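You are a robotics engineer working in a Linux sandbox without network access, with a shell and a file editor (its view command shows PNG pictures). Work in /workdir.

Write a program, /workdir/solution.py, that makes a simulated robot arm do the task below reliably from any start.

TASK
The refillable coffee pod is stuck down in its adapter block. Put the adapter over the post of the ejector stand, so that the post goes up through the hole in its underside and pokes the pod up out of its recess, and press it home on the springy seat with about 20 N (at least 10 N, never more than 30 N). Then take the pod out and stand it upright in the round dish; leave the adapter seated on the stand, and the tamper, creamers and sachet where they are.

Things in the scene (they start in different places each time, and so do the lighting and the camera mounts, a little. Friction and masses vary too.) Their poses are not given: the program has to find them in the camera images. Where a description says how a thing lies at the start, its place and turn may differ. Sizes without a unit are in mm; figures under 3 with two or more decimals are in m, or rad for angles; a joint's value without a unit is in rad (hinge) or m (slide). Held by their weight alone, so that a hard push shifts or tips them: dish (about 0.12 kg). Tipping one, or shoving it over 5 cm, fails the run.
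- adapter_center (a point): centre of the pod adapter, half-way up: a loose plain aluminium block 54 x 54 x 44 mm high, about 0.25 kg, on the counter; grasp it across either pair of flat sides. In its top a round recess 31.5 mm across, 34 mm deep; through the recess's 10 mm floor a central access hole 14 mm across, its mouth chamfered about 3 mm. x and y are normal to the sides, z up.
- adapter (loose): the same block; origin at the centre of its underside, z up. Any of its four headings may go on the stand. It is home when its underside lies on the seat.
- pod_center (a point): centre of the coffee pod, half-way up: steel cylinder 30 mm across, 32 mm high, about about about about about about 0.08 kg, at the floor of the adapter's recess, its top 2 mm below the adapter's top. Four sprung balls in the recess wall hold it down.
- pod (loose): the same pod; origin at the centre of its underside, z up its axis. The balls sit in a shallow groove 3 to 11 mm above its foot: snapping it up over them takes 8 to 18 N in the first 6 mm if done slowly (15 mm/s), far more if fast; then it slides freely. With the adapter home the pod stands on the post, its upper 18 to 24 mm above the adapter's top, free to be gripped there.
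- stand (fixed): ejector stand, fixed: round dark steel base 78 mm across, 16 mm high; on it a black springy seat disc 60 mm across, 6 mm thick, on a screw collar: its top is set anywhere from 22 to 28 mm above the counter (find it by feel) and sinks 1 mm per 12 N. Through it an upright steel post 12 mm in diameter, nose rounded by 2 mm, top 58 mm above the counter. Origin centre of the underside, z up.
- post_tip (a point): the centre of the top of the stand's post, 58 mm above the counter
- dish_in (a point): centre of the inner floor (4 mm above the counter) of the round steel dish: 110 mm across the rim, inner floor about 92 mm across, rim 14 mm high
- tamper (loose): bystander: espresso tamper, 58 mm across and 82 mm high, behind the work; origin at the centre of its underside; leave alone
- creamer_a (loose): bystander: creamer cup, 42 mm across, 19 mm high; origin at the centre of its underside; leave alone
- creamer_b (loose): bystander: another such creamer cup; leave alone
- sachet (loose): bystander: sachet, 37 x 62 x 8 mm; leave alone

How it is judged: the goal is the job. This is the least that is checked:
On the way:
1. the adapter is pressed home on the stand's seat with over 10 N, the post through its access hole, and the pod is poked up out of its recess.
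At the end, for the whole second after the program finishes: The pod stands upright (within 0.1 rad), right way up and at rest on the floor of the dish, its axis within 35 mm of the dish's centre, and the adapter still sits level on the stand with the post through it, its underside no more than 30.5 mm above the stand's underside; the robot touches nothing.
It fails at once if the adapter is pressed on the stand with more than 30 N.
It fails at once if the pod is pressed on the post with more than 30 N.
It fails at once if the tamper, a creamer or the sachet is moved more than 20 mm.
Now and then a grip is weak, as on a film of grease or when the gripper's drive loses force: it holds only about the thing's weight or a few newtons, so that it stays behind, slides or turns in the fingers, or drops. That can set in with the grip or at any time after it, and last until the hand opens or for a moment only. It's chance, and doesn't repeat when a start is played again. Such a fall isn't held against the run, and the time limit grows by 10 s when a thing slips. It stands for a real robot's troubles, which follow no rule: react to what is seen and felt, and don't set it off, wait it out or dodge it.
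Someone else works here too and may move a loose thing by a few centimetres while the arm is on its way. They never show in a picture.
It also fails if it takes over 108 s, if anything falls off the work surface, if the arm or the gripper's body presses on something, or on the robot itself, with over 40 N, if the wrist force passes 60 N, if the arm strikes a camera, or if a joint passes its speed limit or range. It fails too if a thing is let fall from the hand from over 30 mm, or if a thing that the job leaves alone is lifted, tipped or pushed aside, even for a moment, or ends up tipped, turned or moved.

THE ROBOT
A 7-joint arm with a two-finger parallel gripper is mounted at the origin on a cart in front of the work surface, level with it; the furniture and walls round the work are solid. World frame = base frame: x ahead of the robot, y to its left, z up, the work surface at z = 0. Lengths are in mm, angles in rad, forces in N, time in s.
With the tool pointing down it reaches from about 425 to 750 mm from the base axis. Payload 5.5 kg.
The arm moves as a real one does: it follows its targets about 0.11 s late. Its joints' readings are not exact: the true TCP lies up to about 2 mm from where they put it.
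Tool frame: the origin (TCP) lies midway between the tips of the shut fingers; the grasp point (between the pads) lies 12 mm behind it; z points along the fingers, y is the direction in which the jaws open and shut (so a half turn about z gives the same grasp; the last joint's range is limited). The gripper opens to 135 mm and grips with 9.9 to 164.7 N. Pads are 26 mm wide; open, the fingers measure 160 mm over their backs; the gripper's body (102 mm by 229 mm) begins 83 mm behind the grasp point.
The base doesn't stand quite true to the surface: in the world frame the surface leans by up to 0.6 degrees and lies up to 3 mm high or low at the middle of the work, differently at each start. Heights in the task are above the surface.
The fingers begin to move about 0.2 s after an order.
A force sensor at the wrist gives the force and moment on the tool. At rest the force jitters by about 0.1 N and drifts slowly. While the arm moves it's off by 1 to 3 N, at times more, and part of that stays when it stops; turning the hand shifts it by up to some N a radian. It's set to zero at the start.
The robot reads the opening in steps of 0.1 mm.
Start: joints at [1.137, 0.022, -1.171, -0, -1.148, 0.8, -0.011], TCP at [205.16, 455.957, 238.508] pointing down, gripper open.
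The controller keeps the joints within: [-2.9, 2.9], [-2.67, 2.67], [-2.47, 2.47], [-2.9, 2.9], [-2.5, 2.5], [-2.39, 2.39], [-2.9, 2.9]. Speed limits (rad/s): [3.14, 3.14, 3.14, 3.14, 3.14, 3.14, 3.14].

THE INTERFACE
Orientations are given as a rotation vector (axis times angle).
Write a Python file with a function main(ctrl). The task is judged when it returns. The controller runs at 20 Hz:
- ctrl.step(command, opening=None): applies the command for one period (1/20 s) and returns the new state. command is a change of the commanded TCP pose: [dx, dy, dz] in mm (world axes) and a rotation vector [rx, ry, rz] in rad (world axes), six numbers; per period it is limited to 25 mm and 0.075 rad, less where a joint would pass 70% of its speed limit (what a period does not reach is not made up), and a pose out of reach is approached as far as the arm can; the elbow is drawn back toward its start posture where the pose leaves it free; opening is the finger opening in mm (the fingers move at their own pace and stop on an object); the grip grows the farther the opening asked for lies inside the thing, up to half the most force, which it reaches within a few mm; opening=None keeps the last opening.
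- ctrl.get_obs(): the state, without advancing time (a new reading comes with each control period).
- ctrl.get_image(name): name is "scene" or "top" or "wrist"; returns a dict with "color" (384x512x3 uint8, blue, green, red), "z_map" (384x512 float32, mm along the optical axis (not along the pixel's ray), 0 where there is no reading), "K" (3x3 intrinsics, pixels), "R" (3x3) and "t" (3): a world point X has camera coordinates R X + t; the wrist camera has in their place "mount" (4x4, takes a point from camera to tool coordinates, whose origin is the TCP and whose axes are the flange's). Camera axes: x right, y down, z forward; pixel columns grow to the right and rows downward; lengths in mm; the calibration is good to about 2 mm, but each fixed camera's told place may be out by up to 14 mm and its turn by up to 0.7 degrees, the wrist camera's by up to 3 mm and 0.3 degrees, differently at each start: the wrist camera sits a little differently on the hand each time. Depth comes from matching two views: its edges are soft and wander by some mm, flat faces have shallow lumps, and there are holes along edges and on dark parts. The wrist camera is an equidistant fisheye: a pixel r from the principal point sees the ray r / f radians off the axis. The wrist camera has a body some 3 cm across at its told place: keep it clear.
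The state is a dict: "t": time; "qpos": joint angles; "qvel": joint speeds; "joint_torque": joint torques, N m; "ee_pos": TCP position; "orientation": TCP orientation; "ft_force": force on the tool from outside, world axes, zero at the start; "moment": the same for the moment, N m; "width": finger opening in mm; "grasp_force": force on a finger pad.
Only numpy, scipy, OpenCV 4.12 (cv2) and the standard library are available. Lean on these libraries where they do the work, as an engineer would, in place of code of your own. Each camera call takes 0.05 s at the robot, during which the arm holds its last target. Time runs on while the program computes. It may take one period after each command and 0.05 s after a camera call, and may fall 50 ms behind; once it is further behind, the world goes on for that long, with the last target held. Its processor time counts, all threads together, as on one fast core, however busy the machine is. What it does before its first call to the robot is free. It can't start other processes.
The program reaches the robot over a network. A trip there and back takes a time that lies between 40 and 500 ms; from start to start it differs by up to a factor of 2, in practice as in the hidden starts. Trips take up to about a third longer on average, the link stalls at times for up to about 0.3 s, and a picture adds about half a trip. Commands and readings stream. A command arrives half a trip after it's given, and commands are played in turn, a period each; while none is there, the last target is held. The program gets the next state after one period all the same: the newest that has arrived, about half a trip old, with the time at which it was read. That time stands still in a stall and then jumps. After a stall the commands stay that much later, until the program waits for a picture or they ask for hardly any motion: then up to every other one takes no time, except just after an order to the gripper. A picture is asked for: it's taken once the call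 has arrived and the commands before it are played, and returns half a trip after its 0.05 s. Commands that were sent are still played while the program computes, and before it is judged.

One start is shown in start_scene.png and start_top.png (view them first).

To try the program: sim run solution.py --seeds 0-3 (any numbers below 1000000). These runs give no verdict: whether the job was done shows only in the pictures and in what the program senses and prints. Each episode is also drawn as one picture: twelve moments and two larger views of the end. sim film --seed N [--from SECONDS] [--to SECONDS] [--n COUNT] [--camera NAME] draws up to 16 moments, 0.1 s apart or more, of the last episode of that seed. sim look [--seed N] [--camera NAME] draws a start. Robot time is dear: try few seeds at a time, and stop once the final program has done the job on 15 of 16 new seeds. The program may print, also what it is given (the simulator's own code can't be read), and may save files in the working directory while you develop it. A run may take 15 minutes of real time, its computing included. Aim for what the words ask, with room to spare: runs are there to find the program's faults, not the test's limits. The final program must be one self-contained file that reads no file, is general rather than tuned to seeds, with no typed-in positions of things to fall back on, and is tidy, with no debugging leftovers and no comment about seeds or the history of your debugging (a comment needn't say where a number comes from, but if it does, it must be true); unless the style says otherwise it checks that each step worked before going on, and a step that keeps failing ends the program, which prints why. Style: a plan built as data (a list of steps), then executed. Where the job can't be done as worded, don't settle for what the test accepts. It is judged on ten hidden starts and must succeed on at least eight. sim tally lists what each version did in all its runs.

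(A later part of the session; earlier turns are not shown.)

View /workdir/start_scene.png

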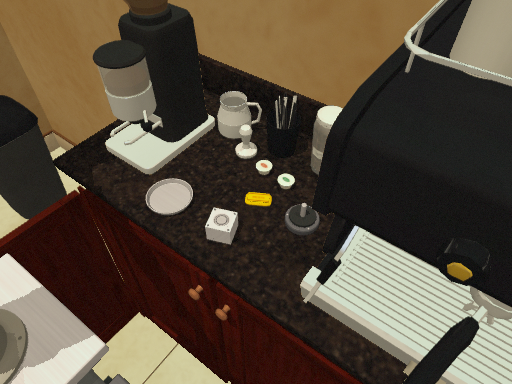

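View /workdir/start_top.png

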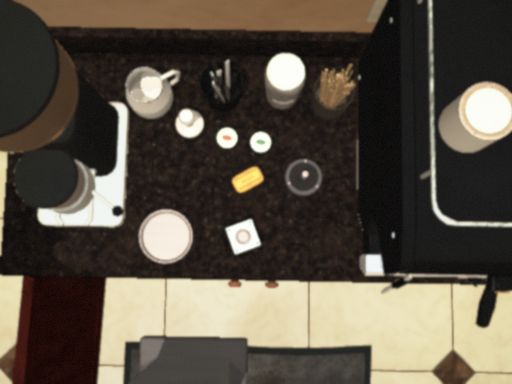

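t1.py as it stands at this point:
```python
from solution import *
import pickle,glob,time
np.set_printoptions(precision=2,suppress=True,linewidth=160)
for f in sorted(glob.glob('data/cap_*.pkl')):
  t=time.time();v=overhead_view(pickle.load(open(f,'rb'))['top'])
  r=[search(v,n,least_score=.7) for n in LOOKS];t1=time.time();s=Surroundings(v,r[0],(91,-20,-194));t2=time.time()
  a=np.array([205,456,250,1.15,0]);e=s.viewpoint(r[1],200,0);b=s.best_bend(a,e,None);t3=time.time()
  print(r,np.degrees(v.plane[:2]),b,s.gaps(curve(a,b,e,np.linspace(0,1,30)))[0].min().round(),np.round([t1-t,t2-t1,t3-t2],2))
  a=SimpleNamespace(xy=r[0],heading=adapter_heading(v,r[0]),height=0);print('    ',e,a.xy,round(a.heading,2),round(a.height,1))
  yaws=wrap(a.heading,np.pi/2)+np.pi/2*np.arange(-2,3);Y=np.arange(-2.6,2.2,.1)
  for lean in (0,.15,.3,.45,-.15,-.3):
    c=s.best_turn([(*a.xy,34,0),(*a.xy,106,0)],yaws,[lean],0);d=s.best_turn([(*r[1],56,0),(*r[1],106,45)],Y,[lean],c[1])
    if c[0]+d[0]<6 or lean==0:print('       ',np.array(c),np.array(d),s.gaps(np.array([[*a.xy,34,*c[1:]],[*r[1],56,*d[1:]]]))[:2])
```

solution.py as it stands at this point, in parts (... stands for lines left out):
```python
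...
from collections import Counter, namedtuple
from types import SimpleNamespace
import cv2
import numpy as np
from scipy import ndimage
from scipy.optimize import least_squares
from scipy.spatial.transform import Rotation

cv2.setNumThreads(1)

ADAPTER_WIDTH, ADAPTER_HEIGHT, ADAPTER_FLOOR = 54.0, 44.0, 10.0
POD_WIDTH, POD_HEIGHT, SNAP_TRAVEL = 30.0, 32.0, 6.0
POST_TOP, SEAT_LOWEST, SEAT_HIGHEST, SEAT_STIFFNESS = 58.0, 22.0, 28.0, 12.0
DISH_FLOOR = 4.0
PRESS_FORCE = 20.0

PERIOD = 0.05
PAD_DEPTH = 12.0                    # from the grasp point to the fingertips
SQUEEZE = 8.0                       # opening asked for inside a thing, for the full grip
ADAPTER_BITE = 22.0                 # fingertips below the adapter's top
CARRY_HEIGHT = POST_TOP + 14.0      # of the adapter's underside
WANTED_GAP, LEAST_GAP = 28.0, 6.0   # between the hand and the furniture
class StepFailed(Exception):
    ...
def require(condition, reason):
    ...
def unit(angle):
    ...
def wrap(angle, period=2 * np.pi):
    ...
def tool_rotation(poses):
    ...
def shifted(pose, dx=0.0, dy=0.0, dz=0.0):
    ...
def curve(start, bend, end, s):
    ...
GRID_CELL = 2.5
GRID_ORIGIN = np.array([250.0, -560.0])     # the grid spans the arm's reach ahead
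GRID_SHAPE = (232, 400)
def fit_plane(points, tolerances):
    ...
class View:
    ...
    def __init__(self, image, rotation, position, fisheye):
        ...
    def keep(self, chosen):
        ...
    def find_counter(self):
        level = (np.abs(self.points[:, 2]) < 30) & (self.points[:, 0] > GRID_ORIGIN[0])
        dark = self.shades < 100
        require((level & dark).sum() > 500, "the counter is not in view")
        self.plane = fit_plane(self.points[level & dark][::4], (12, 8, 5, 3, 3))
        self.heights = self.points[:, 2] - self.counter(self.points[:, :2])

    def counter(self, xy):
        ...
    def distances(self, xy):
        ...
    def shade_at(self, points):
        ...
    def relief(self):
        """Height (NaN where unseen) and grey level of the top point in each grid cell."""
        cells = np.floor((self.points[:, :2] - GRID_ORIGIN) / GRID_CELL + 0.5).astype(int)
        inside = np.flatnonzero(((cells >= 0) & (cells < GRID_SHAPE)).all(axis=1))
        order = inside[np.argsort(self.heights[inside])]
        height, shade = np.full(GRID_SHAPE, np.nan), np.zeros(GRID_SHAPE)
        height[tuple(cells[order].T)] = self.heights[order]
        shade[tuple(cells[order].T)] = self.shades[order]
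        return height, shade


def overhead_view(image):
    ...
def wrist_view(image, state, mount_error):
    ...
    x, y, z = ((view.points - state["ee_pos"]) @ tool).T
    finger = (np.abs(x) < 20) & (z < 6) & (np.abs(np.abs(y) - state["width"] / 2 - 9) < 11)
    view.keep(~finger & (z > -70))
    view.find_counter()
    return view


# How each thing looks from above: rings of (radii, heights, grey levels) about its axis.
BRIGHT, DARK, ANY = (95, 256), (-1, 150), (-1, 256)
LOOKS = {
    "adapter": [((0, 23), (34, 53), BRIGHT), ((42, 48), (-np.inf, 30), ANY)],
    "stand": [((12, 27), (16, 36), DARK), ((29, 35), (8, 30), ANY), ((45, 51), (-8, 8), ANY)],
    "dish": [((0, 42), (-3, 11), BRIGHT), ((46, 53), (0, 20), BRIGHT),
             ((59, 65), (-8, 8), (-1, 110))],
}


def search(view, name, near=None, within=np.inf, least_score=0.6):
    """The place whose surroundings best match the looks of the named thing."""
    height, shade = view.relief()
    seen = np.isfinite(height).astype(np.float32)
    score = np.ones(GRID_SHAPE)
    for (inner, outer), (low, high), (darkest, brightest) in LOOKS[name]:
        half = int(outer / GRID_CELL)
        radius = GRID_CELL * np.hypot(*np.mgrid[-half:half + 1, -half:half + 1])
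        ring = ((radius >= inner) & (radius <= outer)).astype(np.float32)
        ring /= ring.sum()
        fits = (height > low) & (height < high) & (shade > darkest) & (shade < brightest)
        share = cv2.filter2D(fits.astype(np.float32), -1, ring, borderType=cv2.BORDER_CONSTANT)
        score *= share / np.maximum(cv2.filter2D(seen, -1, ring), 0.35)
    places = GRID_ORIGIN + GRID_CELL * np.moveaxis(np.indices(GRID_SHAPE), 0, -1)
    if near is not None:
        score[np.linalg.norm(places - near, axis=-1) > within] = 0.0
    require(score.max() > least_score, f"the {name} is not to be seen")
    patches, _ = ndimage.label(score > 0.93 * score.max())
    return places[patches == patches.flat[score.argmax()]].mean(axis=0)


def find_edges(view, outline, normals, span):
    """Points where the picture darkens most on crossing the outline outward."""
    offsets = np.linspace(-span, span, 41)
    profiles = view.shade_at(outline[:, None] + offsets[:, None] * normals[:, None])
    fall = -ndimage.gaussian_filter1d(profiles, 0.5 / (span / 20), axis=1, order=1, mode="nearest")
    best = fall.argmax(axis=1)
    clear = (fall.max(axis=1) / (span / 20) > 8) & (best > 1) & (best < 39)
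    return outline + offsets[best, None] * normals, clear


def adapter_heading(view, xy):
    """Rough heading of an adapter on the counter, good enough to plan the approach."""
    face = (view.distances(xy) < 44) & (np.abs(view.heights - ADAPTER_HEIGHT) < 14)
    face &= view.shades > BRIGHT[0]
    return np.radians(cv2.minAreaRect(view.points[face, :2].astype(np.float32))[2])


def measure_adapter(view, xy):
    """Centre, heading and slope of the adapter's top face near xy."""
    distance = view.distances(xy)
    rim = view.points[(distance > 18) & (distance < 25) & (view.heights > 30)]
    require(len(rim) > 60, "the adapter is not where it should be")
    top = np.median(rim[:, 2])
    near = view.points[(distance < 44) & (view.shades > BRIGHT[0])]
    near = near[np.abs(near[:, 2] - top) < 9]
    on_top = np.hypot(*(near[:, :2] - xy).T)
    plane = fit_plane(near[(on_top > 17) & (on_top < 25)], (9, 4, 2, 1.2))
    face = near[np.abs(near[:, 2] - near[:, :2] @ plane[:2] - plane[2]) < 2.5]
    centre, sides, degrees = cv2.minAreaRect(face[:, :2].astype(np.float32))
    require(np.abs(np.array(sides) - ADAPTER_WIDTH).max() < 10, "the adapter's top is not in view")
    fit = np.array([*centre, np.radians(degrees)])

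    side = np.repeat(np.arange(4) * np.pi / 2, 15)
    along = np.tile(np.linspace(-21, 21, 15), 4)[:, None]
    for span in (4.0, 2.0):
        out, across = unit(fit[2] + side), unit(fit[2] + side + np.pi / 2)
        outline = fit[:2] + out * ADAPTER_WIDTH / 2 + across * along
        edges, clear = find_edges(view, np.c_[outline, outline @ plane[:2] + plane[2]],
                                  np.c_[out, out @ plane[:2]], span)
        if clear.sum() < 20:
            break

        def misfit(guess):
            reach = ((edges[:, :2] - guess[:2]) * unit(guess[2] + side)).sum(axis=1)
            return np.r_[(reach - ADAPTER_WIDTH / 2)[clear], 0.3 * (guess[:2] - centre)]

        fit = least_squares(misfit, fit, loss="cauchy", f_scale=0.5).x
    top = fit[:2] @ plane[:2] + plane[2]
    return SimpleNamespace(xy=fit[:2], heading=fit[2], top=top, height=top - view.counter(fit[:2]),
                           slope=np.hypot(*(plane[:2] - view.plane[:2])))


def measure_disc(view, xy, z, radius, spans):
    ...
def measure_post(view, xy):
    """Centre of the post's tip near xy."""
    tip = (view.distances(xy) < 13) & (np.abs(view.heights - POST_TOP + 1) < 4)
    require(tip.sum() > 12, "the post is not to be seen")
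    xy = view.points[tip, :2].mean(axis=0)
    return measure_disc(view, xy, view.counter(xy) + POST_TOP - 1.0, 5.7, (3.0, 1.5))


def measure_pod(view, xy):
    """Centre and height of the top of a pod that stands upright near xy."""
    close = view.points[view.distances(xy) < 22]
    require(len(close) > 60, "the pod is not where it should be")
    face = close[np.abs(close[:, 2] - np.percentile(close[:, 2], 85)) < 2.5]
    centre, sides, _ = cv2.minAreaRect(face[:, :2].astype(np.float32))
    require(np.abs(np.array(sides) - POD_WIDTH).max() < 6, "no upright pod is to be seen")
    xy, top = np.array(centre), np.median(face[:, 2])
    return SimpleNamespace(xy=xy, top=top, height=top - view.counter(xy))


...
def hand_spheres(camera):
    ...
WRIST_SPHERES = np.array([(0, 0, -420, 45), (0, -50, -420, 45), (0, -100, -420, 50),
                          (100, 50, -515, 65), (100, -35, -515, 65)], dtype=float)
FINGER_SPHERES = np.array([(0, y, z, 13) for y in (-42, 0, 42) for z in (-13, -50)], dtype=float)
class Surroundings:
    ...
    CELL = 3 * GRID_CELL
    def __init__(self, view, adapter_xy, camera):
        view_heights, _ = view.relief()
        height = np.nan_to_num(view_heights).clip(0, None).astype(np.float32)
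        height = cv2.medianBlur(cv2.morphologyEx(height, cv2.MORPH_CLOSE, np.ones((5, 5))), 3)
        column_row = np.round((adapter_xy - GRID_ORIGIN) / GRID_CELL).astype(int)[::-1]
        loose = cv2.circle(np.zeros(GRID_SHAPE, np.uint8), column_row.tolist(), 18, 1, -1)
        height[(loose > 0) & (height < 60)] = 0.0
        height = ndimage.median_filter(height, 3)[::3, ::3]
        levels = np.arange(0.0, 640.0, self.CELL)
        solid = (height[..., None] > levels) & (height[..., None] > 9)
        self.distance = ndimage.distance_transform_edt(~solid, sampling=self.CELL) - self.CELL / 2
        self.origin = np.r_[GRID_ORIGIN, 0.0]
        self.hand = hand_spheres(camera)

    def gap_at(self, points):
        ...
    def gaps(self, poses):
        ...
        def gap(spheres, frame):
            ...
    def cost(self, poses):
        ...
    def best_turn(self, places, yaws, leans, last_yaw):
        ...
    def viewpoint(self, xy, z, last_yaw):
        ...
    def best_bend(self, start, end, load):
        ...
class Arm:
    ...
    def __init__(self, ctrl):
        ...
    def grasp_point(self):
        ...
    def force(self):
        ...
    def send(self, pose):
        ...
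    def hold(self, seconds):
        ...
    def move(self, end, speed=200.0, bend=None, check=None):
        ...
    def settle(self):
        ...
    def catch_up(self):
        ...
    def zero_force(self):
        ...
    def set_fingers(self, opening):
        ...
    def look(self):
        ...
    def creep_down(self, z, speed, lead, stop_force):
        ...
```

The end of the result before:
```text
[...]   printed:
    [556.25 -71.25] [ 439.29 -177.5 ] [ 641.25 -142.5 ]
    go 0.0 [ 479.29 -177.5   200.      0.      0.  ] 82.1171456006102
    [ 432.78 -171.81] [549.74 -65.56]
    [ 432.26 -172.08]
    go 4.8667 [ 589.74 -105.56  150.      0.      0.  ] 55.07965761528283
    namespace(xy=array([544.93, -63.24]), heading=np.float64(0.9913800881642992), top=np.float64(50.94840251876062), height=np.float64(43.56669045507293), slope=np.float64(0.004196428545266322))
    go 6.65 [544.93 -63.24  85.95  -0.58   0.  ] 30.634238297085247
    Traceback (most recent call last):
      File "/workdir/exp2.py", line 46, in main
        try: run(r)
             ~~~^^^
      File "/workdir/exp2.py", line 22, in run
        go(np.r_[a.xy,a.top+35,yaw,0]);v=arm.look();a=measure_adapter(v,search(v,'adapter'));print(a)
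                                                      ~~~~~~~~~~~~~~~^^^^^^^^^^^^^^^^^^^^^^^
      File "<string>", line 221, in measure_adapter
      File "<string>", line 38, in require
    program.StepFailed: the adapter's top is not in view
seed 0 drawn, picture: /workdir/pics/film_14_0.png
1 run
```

```bash
cd /workdir; cat > show.py <<'E'
import pickle,sys,cv2,numpy as np
log,ims=pickle.load(open(sys.argv[1],'rb'))[:2]
T=[]
for n,im,o in ims:
    if n!='wrist':continue
    z=im['z_map'];d=cv2.applyColorMap(np.clip((z-140)*1.3,0,255).astype('u1'),cv2.COLORMAP_TURBO);d[z==0]=0
    c=cv2.resize(np.hstack([im['color'][110:310,170:390],d[110:310,170:390]]),None,fx=2,fy=2,interpolation=cv2.INTER_CUBIC);cv2.putText(c,'%d t=%.1f'%(len(T),o['t']),(5,20),0,.6,(0,255,0));T.append(c)
if len(sys.argv)>2:T=[T[int(i)] for i in sys.argv[2:]]
T+=[T[0]*0]*(len(T)%2)
cv2.imwrite('m.png',np.vstack([np.hstack(T[i:i+2]) for i in range(0,len(T),2)]))
E
python3 show.py data/exp2.pkl
```

View /workdir/m.png

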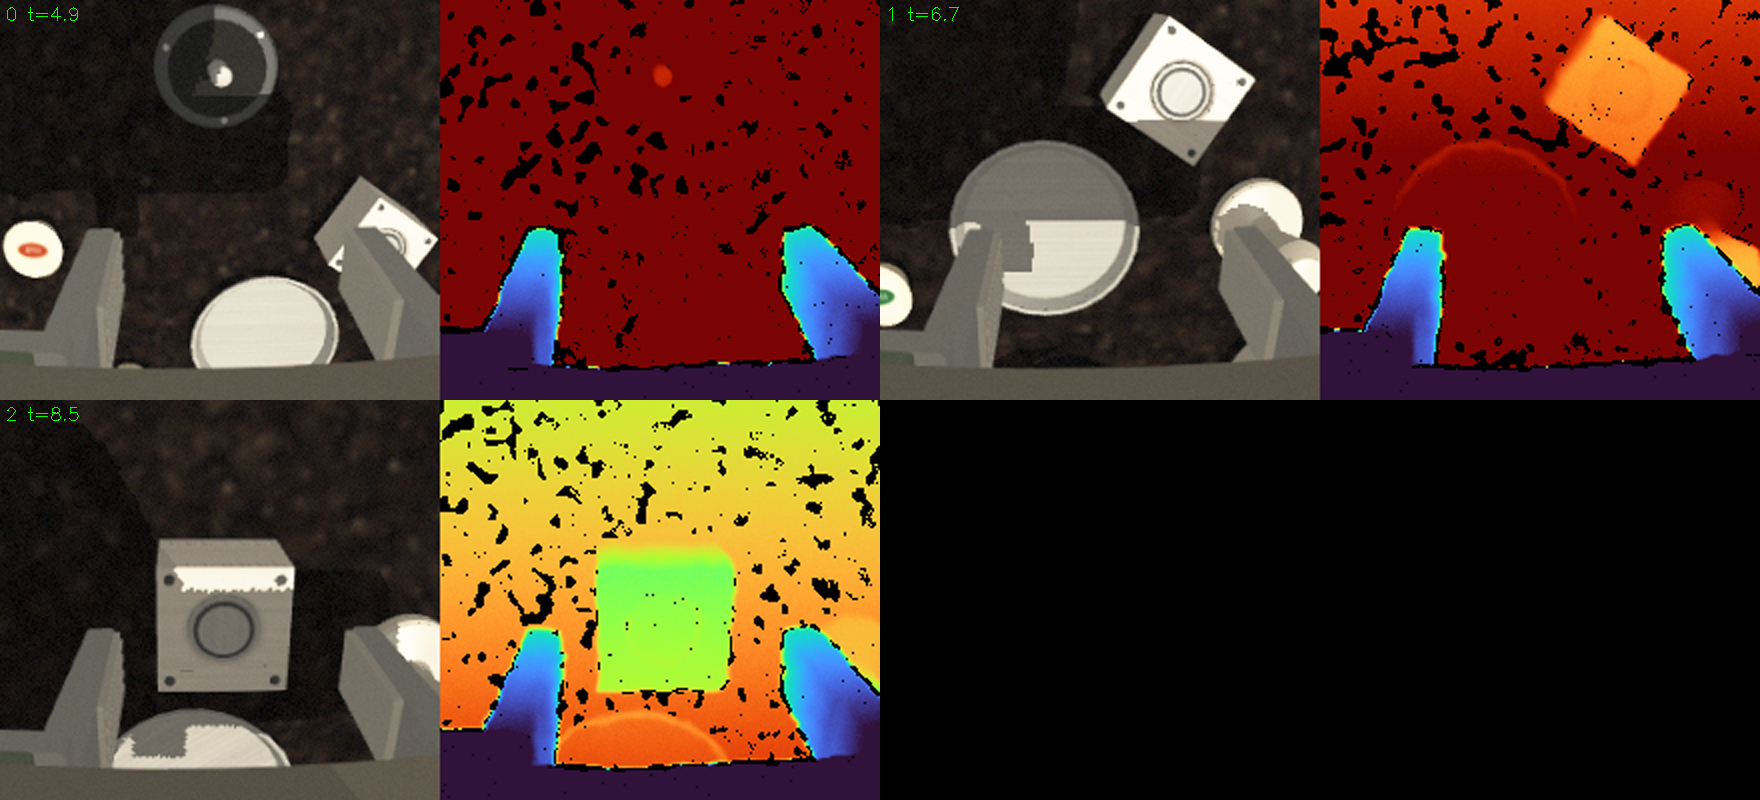

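```bash
cd /workdir; cat > t3.py <<'E'
from solution import *
import pickle,glob,time
np.set_printoptions(precision=2,suppress=True,linewidth=160)
log,ims=pickle.load(open('data/exp2.pkl','rb'))
T=[]
for n,im,o in ims[1:]:
    v=wrist_view(im,o,np.zeros(3));print(v.plane,np.percentile(v.shades[abs(v.heights)<2],[5,50,90,95]))
    xy=np.array([545,-63.]);d=v.distances(xy);print(np.percentile(v.shades[(d<24)&(v.heights>35)],[5,25,50]))
    near=v.points[(d<44)&(abs(v.heights-44)<2.5)];print(cv2.minAreaRect(near[:,:2].astype('f4')))
    g=np.mgrid[-45:45:.2,-45:45:.2];P=np.dstack([g[0]+xy[0],g[1]+xy[1],g[0]*0+v.counter(xy)+44]);s=cv2.cvtColor(v.shade_at(P).astype('u1'),cv2.COLOR_GRAY2BGR)
    for p in near[::3]: s[int((p[0]-xy[0]+45)*5),int((p[1]-xy[1]+45)*5)]=(0,0,255)
    T.append(s)
cv2.imwrite('m.png',np.hstack(T))
for f in sorted(glob.glob('data/cap_*.pkl')):
  v=overhead_view(pickle.load(open(f,'rb'))['top']);print(np.percentile(v.shades[abs(v.heights)<2],[5,50,80]))
E
python3 t3.py
```

View /workdir/m.png

```text
[0.   0.   6.63] [14. 29. 39. 42.]
[133.2 213.  249. ]
((541.5958251953125, -65.10907745361328), (57.21265411376953, 51.02949523925781), 55.134307861328125)
[0.   0.   6.65] [13. 28. 38. 40.]
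[131. 158. 238.]
((545.1805419921875, -63.93293380737305), (53.490577697753906, 52.04486846923828), 56.58627700805664)
[-0.    0.    7.29] [12. 26. 36. 38.]
[ 65.45 109.   130.  ]
((541.6334838867188, -69.64447021484375), (68.20800018310547, 54.18001174926758), 57.254615783691406)
[21. 32. 37.]
[24. 32. 36.]
[23. 34. 40.]
[22. 29. 34.]
[25. 35. 40.]
[25. 34. 40.]
[30. 47. 58.]
[23. 31. 36.]
[25. 34. 39.]
[21. 33. 38.]
[28. 42. 50.]
[19. 31. 37.]
```

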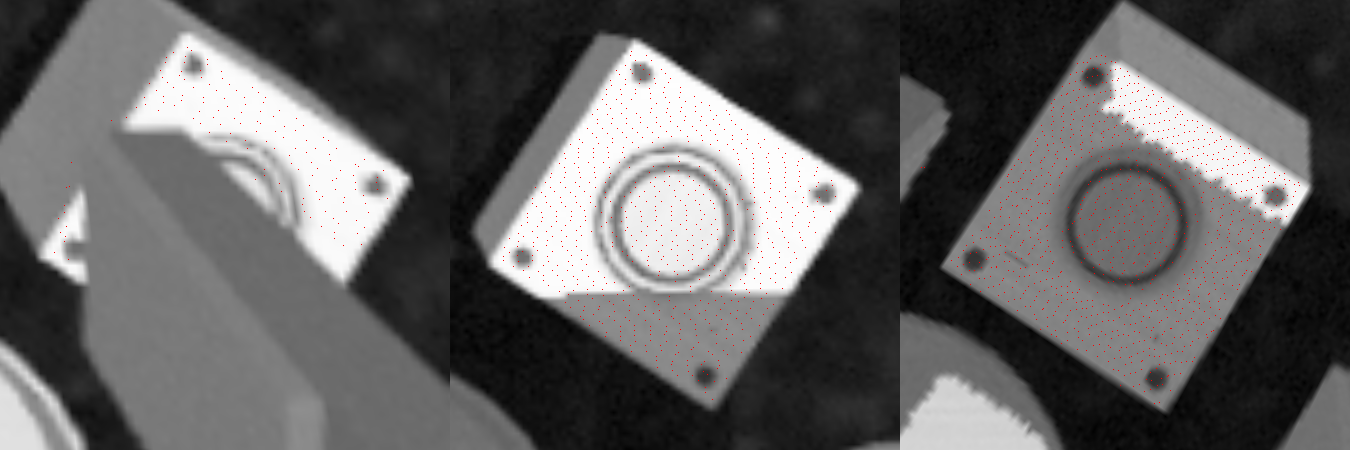

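```bash
cd /workdir; python3 - <<'E'
s=open('solution.py').read()
a=s.index('def find_edges(');b=s.index('def adapter_heading(')
s=s[:a]+s[b:]
a=s.index('def measure_adapter(');b=s.index('def measure_pod(')
s=s[:a]+'''def dark_marks(view, xy, plane, half_size):
    """A function giving, for places on a plane near xy, how much darker they are than
    their surroundings. It responds to small marks and not to shadows."""
    pitch = 0.5
    places = xy + np.moveaxis(np.mgrid[-half_size:half_size:pitch, -half_size:half_size:pitch], 0, -1)
    shade = np.log(view.shade_at(np.dstack([places, places @ plane[:2] + plane[2]])) + 10)
    disc = cv2.getStructuringElement(cv2.MORPH_ELLIPSE, (17, 17))
    marks = cv2.GaussianBlur(cv2.morphologyEx(shade, cv2.MORPH_BLACKHAT, disc), (0, 0), 2.0)
    return lambda at: ndimage.map_coordinates(
        marks, np.moveaxis((at - places[0, 0]) / pitch, -1, 0), order=1)


def measure_adapter(view, xy):
    """Centre, heading, height and slope of the adapter's top face near xy.

    The face's plane comes from depth, the pose in it from the four dark corner dots.
    """
    distance = view.distances(xy)
    rim = view.points[(distance > 18) & (distance < 25) & (view.heights > 30)]
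    require(len(rim) > 60, "the adapter is not where it should be")
    plane = fit_plane(rim, (9, 4, 2, 1.2))
    darkness = dark_marks(view, xy, plane, 48)

    def dots(poses):
        corners = unit(poses[..., 2:] + np.pi / 4 + np.arange(4) * np.pi / 2)
        return darkness(poses[..., None, :2] + DOT_RADIUS * corners)

    def best_of(centre, span, count):
        poses = centre + np.array(span) * np.mgrid[-1:1:count * 1j, -1:1:count * 1j,
                                                   -1:1:(2 * count - 1) * 1j].reshape(3, -1).T
        return poses[np.sqrt(dots(poses)).sum(axis=1).argmax()]

    pose = best_of(np.r_[xy, 0.0], (9, 9, np.pi / 4), 19)
    pose = best_of(pose, (1.2, 1.2, 0.05), 13)
    require(np.sort(dots(pose))[1] > 0.2, "the adapter's top is not in view")
    top = pose[:2] @ plane[:2] + plane[2]
    return SimpleNamespace(xy=pose[:2], heading=pose[2], top=top,
                           height=top - view.counter(pose[:2]),
                           slope=np.hypot(*(plane[:2] - view.plane[:2])))


def measure_post(view, xy):
    """Centre of the post near xy: roughly from depth, then from its tip's far outline."""
    tip = (view.distances(xy) < 13) & (np.abs(view.heights - POST_TOP + 1) < 4)
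    require(tip.sum() > 12, "the post is not to be seen")
    xy = view.points[tip, :2].mean(axis=0)
    away = xy - view.position[:2]
    out = unit(np.arctan2(away[1], away[0]) + np.linspace(-1.7, 1.7, 31))
    z = view.counter(xy) + POST_TOP - POST_NOSE
    for span in (3.0, 1.5):
        radii = POST_RADIUS + np.linspace(-span, span, 41)
        rays = xy + radii[:, None] * out[:, None]
        shades = np.log(view.shade_at(np.dstack([rays, np.full(rays.shape[:2], z)])) + 10)
        slopes = ndimage.gaussian_filter1d(shades, 8 / span, axis=1, order=1, mode="nearest")
        edge = rays[np.arange(len(rays)), slopes.argmin(axis=1)]
        xy = least_squares(lambda centre: np.hypot(*(edge - centre).T) - POST_RADIUS, xy,
                           loss="cauchy", f_scale=0.4).x
    return xy


'''+s[b:]
s=s.replace('DISH_FLOOR = 4.0','POST_RADIUS, POST_NOSE, DISH_FLOOR = 6.0, 2.0, 4.0\nDOT_RADIUS = 29.7                   # from the adapter\'s axis to the dots on its top')
s=s.replace('''        self.heights = self.points[:, 2] - self.counter(self.points[:, :2])
''','''        self.heights = self.points[:, 2] - self.counter(self.points[:, :2])
        self.bright = self.shades > np.median(self.shades[np.abs(self.heights) < 2]) + 35
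''')
s=s.replace('''and grey level of the top point in each grid cell''','''of the top point in each grid cell, and if it is bright''').replace('np.zeros(GRID_SHAPE)\n        height[','np.zeros(GRID_SHAPE, bool)\n        height[').replace('= self.shades[order]','= self.bright[order]')
s=s.replace('height, shade = np.full','height, bright = np.full').replace('        shade[tuple','        bright[tuple').replace('return height, shade','return height, bright').replace('height, shade = view.relief()','height, bright = view.relief()')
a=s.index('# How each thing looks');b=s.index('def search(')
s=s[:a]+'''# How each thing looks from above: rings about its axis, as (radii, heights, must be bright).
LOOKS = {
    "adapter": [((0, 23), (34, 53), False), ((14, 23), (34, 53), True),
                ((42, 48), (-np.inf, 30), False)],
    "stand": [((12, 27), (16, 36), False), ((29, 35), (8, 30), False), ((45, 51), (-8, 8), False)],
    "dish": [((0, 42), (-3, 11), True), ((46, 53), (0, 20), True), ((59, 65), (-8, 8), False)],
}


'''+s[b:]
s=s.replace('(low, high), (darkest, brightest) in','(low, high), must_be_bright in').replace('(shade > darkest) & (shade < brightest)','(bright | (not must_be_bright))').replace('face &= view.shades > BRIGHT[0]','face &= view.bright')
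s=s.replace('height = ndimage.median_filter(height, 3)[::3, ::3]','height = ndimage.maximum_filter(height, 3)[::3, ::3]')
open('solution.py','w').write(s)
E
cat > t3.py <<'E'
from solution import *
import pickle,glob,time
np.set_printoptions(precision=2,suppress=True,linewidth=160)
for f in ('exp1','exp2'):
  log,ims=pickle.load(open(f'data/{f}.pkl','rb'))
  for n,im,o in ims:
    if n!='wrist':continue
    v=wrist_view(im,o,np.zeros(3))
    for nm,fn in(('adapter',measure_adapter),('stand',measure_post),('dish',lambda v,x:x)):
        try: t=time.time();x=search(v,nm);print(nm,x,fn(v,x),round(time.time()-t,2))
        except StepFailed as e: print(e)
E
python3 t3.py; python3 t1.py | grep array\(\\[.*array.*array; sim run exp2.py --seeds 0;  python3 show.py data/exp2.pkl
```

View /workdir/m.png

```text
adapter [ 430.34 -345.91] namespace(xy=array([ 430.94, -347.11]), heading=np.float64(0.6586651361645401), top=np.float64(48.96650586663466), height=np.float64(43.958198794994104), slope=np.float64(0.010127779762585427)) 0.05
the post is not to be seen
dish [ 495.38 -120.58] [ 495.38 -120.58] 0.04
adapter [ 431.54 -347.6 ] namespace(xy=array([ 430.94, -347.6 ]), heading=np.float64(0.6628318028312068), top=np.float64(49.210596235548124), height=np.float64(44.06201662565145), slope=np.float64(0.005354518186766383)) 0.06
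the post is not to be seen
dish [ 494.25 -121.75] [ 494.25 -121.75] 0.05
the adapter's top is not in view
the stand is not to be seen
dish [ 491.25 -120.  ] [ 491.25 -120.  ] 0.04
adapter [ 428.65 -347.5 ] namespace(xy=array([ 428.45, -347.3 ]), heading=np.float64(0.6586651361645401), top=np.float64(48.37765467447481), height=np.float64(44.063935482927775), slope=np.float64(0.006175399033331353)) 0.05
the stand is not to be seen
dish [ 490. -120.] [ 490. -120.] 0.04
the adapter is not to be seen
stand [660.29 -56.47] [661.06 -56.33] 0.04
dish [ 494.55 -124.55] [ 494.55 -124.55] 0.04
the adapter's top is not in view
stand [660.94 -56.88] [660.94 -56.59] 0.05
dish [ 493.33 -124.72] [ 493.33 -124.72] 0.04
adapter [ 428.89 -347.04] namespace(xy=array([ 431.29, -346.84]), heading=np.float64(0.6586651361645401), top=np.float64(49.794194414995765), height=np.float64(44.11686353488871), slope=np.float64(0.002353184132951316)) 0.05
the post is not to be seen
dish [ 495.31 -119.69] [ 495.31 -119.69] 0.04
adapter [542.92 -57.5 ] namespace(xy=array([543.12, -63.3 ]), heading=np.float64(-0.5941985715313487), top=np.float64(51.74356824259658), height=np.float64(44.01767701868968), slope=np.float64(0.021578368375574492)) 0.06
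stand [ 432.78 -171.81] [ 432.37 -171.97] 0.05
dish [ 632.5  -131.25] [ 632.5  -131.25] 0.04
adapter [545.79 -63.03] namespace(xy=array([545.19, -63.43]), heading=np.float64(-0.5797320068981571), top=np.float64(50.956721895120374), height=np.float64(43.575019745389525), slope=np.float64(0.004206235384617578)) 0.06
stand [ 433.38 -172.5 ] [ 433.78 -172.31] 0.06
dish [ 632.73 -131.59] [ 632.73 -131.59] 0.05
adapter [546.18 -65.59] namespace(xy=array([545.58, -63.19]), heading=np.float64(-0.5797320068981571), top=np.float64(50.67726488962201), height=np.float64(43.57775604119573), slope=np.float64(0.004908209758281646)) 0.05
stand [ 434.  -173.5] [ 434.4  -172.72] 0.05
the dish is not to be seen
[array([ 594.38, -273.33]), array([ 476.67, -255.28]), array([ 505.96, -118.08])] [0.05 0.03] [356.46 123.94 225.     0.68   0.  ] 56.0 [0.2  0.12 0.01]
[array([557.78, -71.39]), array([ 442.22, -179.17]), array([ 641.56, -143.12])] [ 0.03 -0.01] [344.61 139.42 225.     0.58   0.  ] 78.0 [0.19 0.12 0.06]
[array([489.69, -80.31]), array([ 605.71, -117.5 ]), array([ 544.29, -273.75])] [0.04 0.  ] [359.36  36.25 225.     1.15   0.  ] 24.0 [0.22 0.11 0.07]
[array([ 479.82, -252.86]), array([560.83,  -2.78]), array([ 494.77, -104.09])] [0.   0.03] [388.7  -17.85 315.     1.15   0.  ] 27.0 [0.19 0.11 0.05]
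[array([ 670.56, -197.78]), array([536.25, -67.5 ]), array([ 461.54, -168.46])] [-0.04 -0.03] [391.63 108.25 225.     1.15   0.  ] 32.0 [0.17 0.1  0.05]
[array([ 529.72, -343.33]), array([550.  , -38.75]), array([ 507.05, -203.86])] [-0.04 -0.  ] [331.5  102.63 225.     1.15   0.  ] 29.0 [0.24 0.09 0.05]
[array([ 432.5 , -343.75]), array([660.42, -57.08]), array([ 496.96, -120.89])] [ 0.   -0.01] [382.34 -24.12 225.     1.15   0.  ] 22.0 [0.2  0.1  0.05]
[array([ 435.31, -362.81]), array([603.75, -20.  ]), array([463.46, -86.54])] [0.01 0.01] [390.61 -24.22 315.     1.15   0.  ] 22.0 [0.23 0.11 0.06]
[array([ 454.54, -252.96]), array([450.31, -69.69]), array([ 607.5 , -113.75])] [0.04 0.01] [347.66 193.16 225.     0.58   0.  ] 29.0 [0.2  0.11 0.02]
[array([ 451.88, -234.69]), array([ 579.72, -224.17]), array([489., -94.])] [-0.01  0.01] [412.36 135.92 225.     0.58   0.  ] 33.0 [0.21 0.1  0.01]
[array([ 432.98, -258.1 ]), array([ 546., -222.]), array([558.75, -40.  ])] [0. 0.] [395.5  117.   225.     0.58   0.  ] 36.0 [0.17 0.12 0.01]
[array([ 480.96, -143.08]), array([ 470.28, -274.17]), array([546.5, -39. ])] [ 0.   -0.02] [357.64 130.92 225.     0.58   0.  ] 56.0 [0.22 0.1  0.01]
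seed 0: ran (44.84 s, 0.24 s of it while the program computed)
  peaks (forces smoothed over 0.04 s; joint_speed as a share of its limit): {'wrist_N': 13.06, 'joint_speed': 0.43}
  printed:
    [556.2  -70.76] [ 439.29 -177.5 ] [ 641.5 -144. ]
    go 0.0 [ 479.29 -177.5   200.      0.      0.  ] 79.75629148684641
    [ 432.79 -171.47] [549.7  -64.73]
    [ 432.33 -171.95]
    go 4.75 [ 580.96 -111.88  150.     -0.2     0.  ] 64.35043263339384
    namespace(xy=array([545.08, -63.44]), heading=np.float64(-0.5755653402314904), top=np.float64(50.92523191530301), height=np.float64(43.51800114538636), slope=np.float64(0.0039397918079609445))
    go 6.775 [545.08 -63.44  85.93  -0.58   0.  ] 31.155135282474753
    namespace(xy=array([545.58, -63.16]), heading=np.float64(-0.5797320068981571), top=np.float64(50.67635395138336), height=np.float64(43.57357186653092), slope=np.float64(0.004081878158018834))
    {'t': 11.2333, 'qpos': array([-0.12,  0.18, -1.44, -0.  , -1.  ,  0.51,  0.46]), 'qvel': array([-0., -0., -0., -0., -0., -0., -0.]), 'joint_torque': array([  4.13, -21.99,  26.52,  -3.32,   8.52,  -2.33,   0.98]), 'ee_pos': array([545.72, -63.11,  28.89]), 'orientation': array([ 0.9 ,  3.01, -0.  ]), 'ft_force': array([  6.66, -11.81,  -1.07]), 'moment': array([-0.3 , -0.24,  0.14]), 'grasp_force': 82.34339475631714, 'width': 53.56699999999999} [-0.17  0.23 -1.29]
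    namespace(xy=array([546.18, -61.76]), heading=np.float64(-0.5797320068981571), top=np.float64(122.26069075307238), height=np.float64(114.96049360383392), slope=np.float64(0.003082646623325062)) [545.43 -63.06 112.82] [ 0.61  0.46 -4.8 ]
    go 13.0083 [ 477.79 -171.47  112.68    0.      0.  ] 30.329766922728968
    namespace(xy=array([ 477.79, -169.47]), heading=np.float64(0.0), top=np.float64(122.68052684550125), height=np.float64(116.06443943199147), slope=np.float64(0.004893940412187556)) [ 432.38 -171.76] [ 477.64 -171.17  113.21]
    [17.31  3.8   4.61 -0.12 -0.17 -0.18]
    [17.46  3.2   4.59 -0.28  0.03 -0.14]
    [17.59  2.6   4.58  0.33 -0.2   0.05]
    [17.76  2.01  3.67 -0.46  0.02 -0.3 ]
    [17.92  1.41  3.19  0.1   0.17 -0.09]
    [18.06  0.81  2.71  0.21  0.09 -0.1 ]
    [18.22  0.26  2.25  0.11 -0.12 -0.01]
    [18.35 -0.21  1.75 -0.09 -0.08  0.76]
    [18.48 -0.64  0.77  0.2  -0.35  0.01]
    [18.67 -1.24  0.17  0.05 -0.15  0.1 ]
    [18.79 -1.84 -0.22  0.21 -0.15  0.12]
    [18.95 -2.44 -0.7  -0.01  0.23  0.02]
    [19.11 -3.04 -1.28  0.41 -0.42  0.21]
    [19.26 -3.64 -1.81  0.15  0.04  0.01]
    [19.42 -4.24 -2.35  0.14 -0.19  0.02]
    [19.57 -4.84 -2.88  0.41 -0.06  0.24]
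    [19.72 -5.31 -3.75  0.11  0.03  0.36]
    [19.88 -5.91 -4.49 -0.03 -0.07  0.12]
    [19.97 -6.   -4.74  0.35 -0.11  0.45]
    [20.14 -6.   -5.29  0.14  0.02  0.34]
    [20.3  -6.   -5.49  0.18  0.15  0.42]
    [20.44 -6.   -5.51  0.38  0.29  0.27]
    [20.6  -6.4  -5.54  0.34  0.17  0.3 ]
    [20.74 -7.   -5.56  0.05  0.34  0.15]
    [20.88 -7.6  -5.77  0.25 -0.04  0.31]
    [21.07 -8.2  -6.41  0.38  0.07  0.05]
    [21.22 -8.8  -6.9   0.4   0.35  0.76]
    [21.34 -9.4  -7.32 -0.04  0.16  0.42]
    [ 21.48 -10.    -7.75   0.09   0.31   0.39]
    [ 21.66 -10.6   -8.94   0.17   0.32  -0.28]
    [ 21.81 -11.2   -9.5    0.37   0.35  -0.1 ]
    [ 21.93 -11.8   -9.88   0.32   0.32   0.4 ]
    [ 22.12 -12.4  -10.58   0.26   1.06   2.77]
    [ 22.15 -13.   -10.62  -0.02   1.5    3.97]
    [ 22.4  -13.31 -11.23  -0.49   2.54   8.05]
    [ 22.56 -13.91 -11.56  -1.34   3.1   10.26]
    [ 22.72 -14.28 -11.87  -1.13   3.12  12.84]
    [ 22.87 -14.58 -12.25  -1.71   4.16  14.56]
    [ 23.01 -15.13 -13.26  -1.35   2.33   7.08]
    [ 23.17 -15.73 -14.31  -0.38   1.73   5.53]
    [ 23.27 -16.33 -14.63  -0.68   1.77   6.46]
    [ 23.46 -16.93 -15.25  -0.26   1.56   4.93]
    [ 23.62 -17.53 -15.93  -0.14   1.18   3.39]
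    [ 23.75 -18.13 -16.69  -0.33   0.09   0.05]
    [ 23.88 -18.73 -17.12   0.11  -0.01  -0.02]
    [ 24.06 -19.33 -17.68   0.09   0.07  -0.35]
    [ 24.06 -19.93 -17.68   0.09   0.07  -0.35]
    [ 24.37 -20.36 -18.57   0.04  -0.41   0.89]
    [ 24.5  -20.96 -18.56  -0.16  -0.56   0.84]
    [ 24.64 -21.24 -19.09  -0.     0.03   1.08]
    [ 24.82 -21.84 -19.73  -0.35   0.08   1.14]
    [ 24.97 -22.44 -20.72  -0.28   0.14   1.23]
    [ 25.12 -23.04 -21.21  -0.12  -0.27   1.04]
    [ 25.23 -23.64 -21.6    0.09  -0.33   0.96]
    [ 25.38 -24.   -22.13   0.02  -0.06   1.04]
    [ 25.56 -24.   -22.84  -0.08   0.06   0.92]
    [ 25.71 -24.   -23.41  -0.17  -0.13   1.16]
    [ 25.78 -24.   -23.48   0.21   0.1    1.41]
    [ 26.01 -24.45 -23.48   0.09  -0.19   1.35]
    [ 26.15 -24.9  -23.49   0.03  -0.22   1.43]
    [ 26.27 -25.31 -23.76  -0.18  -0.21   1.17]
    [ 26.45 -25.76 -24.19   0.18  -0.43   0.92]
    [ 26.62 -26.13 -24.49  -0.19  -0.31   0.98]
    [ 26.77 -26.51 -25.13  -0.64  -0.31   1.41]
    [ 26.92 -26.96 -25.84  -0.08  -0.39   0.87]
    [ 26.92 -27.41 -25.84  -0.08  -0.39   0.87]
    [ 27.22 -27.71 -26.34   0.08  -0.24   0.83]
    [ 27.34 -28.1  -26.53   0.32  -0.08   0.9 ]
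    [ 27.52 -28.55 -27.     0.44   0.26   1.28]
    [ 27.67 -28.94 -27.34   0.15   0.08   1.53]
    [ 27.82 -29.36 -28.03   0.1    2.54   1.55]
    [ 27.97 -29.81 -28.62  -0.13   1.66   1.22]
    [ 28.12 -30.26 -28.91  -0.5    2.97   1.81]
    [ 28.23 -30.71 -29.1   -0.09   2.35   1.55]
    [ 28.39 -31.08 -29.47  -0.66   3.68   1.72]
    [ 28.42 -31.26 -29.55  -0.69   3.84   2.08]
    [ 28.72 -31.26 -30.43  -0.19   3.24   1.7 ]
    [ 28.86 -31.71 -30.75  -0.11   3.32   1.59]
    [ 29.   -32.16 -30.96   0.43   2.9    1.71]
    [ 29.16 -32.61 -31.22   0.04   2.79   1.72]
    [ 29.32 -33.06 -31.62  -0.26   3.49   1.94]
    [ 29.46 -33.51 -31.9   -0.16   3.24   1.6 ]
    [ 29.59 -33.82 -32.22  -0.86   4.26   1.8 ]
    [ 29.76 -34.24 -32.81  -0.21   3.89   1.73]
    [ 29.88 -34.69 -33.44  -0.27   4.17   1.62]
    [ 30.04 -35.14 -33.77   0.01   3.01   1.68]
    [ 30.15 -35.59 -34.02  -0.66   4.22   2.68]
    [ 30.37 -35.74 -34.38  -0.3    4.2    6.08]
    [ 30.5  -35.74 -34.6   -1.57   5.32   8.6 ]
    [ 30.62 -35.74 -34.77  -1.93   5.28  10.64]
    [ 30.81 -35.74 -34.77  -2.03   5.44  10.91]
    [ 30.97 -35.74 -34.77  -1.77   5.45  10.58]
    [ 31.1  -35.74 -34.77  -1.89   5.46  10.95]
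    [ 31.26 -35.74 -34.76  -1.91   5.38  10.78]
    [ 31.39 -35.79 -34.76  -1.9    5.39  10.83]
    [ 31.55 -36.19 -34.76  -1.76   5.31  10.86]
    [ 31.72 -36.24 -34.77  -1.72   5.45  10.71]
    [ 31.82 -36.24 -34.77  -1.7    5.4   10.87]
    [ 32.01 -36.24 -34.77  -1.96   5.42  10.78]
    [ 32.16 -36.24 -34.76  -1.83   5.5   10.97]
    [ 32.29 -36.24 -34.76  -1.79   5.39  10.75]
    [ 32.42 -36.24 -34.77  -1.65   5.41  10.8 ]
    [ 32.58 -36.24 -34.76  -1.71   5.57  10.77]
    [ 32.77 -36.57 -34.77  -1.63   5.37  10.58]
    [ 32.9  -36.74 -34.86  -1.25   4.94  11.87]
    [ 33.06 -36.74 -35.16  -2.13   5.46  15.37]
    [ 33.22 -36.74 -35.21  -1.98   5.67  16.34]
    [ 33.35 -36.74 -35.2   -1.9    5.59  16.14]
    [ 33.48 -36.74 -35.21  -1.98   5.59  16.06]
    [ 33.67 -36.74 -35.21  -1.98   5.5   16.3 ]
    [ 33.82 -36.74 -35.21  -2.02   5.62  16.21]
    namespace(xy=array([ 431.98, -172.36]), heading=np.float64(0.004166666666666663), top=np.float64(74.3397358105317), height=np.float64(67.63858563780627), slope=np.float64(0.002481660356097471))
    namespace(xy=array([ 431.47, -172.55]), top=np.float64(96.50876917793855), height=np.float64(89.809656092684))
    [-0.38 -1.85  6.42]
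    go 40.8167 [ 610.01 -137.97  121.34    0.      0.  ] 45.483779542495796
    Traceback (most recent call last):
      File "/workdir/exp2.py", line 46, in main
        try: run(r)
             ~~~^^^
      File "/workdir/exp2.py", line 42, in run
        go(np.r_[D+S2-S-[25,0],arm.pose[2],0,0],30);v=arm.look();print(search(v,'dish'))
                                                                       ~~~~~~^^^^^^^^^^
      File "<string>", line 188, in search
      File "<string>", line 39, in require
    program.StepFailed: the dish is not to be seen
seed 0 drawn, picture: /workdir/pics/film_15_0.png
1 run
```

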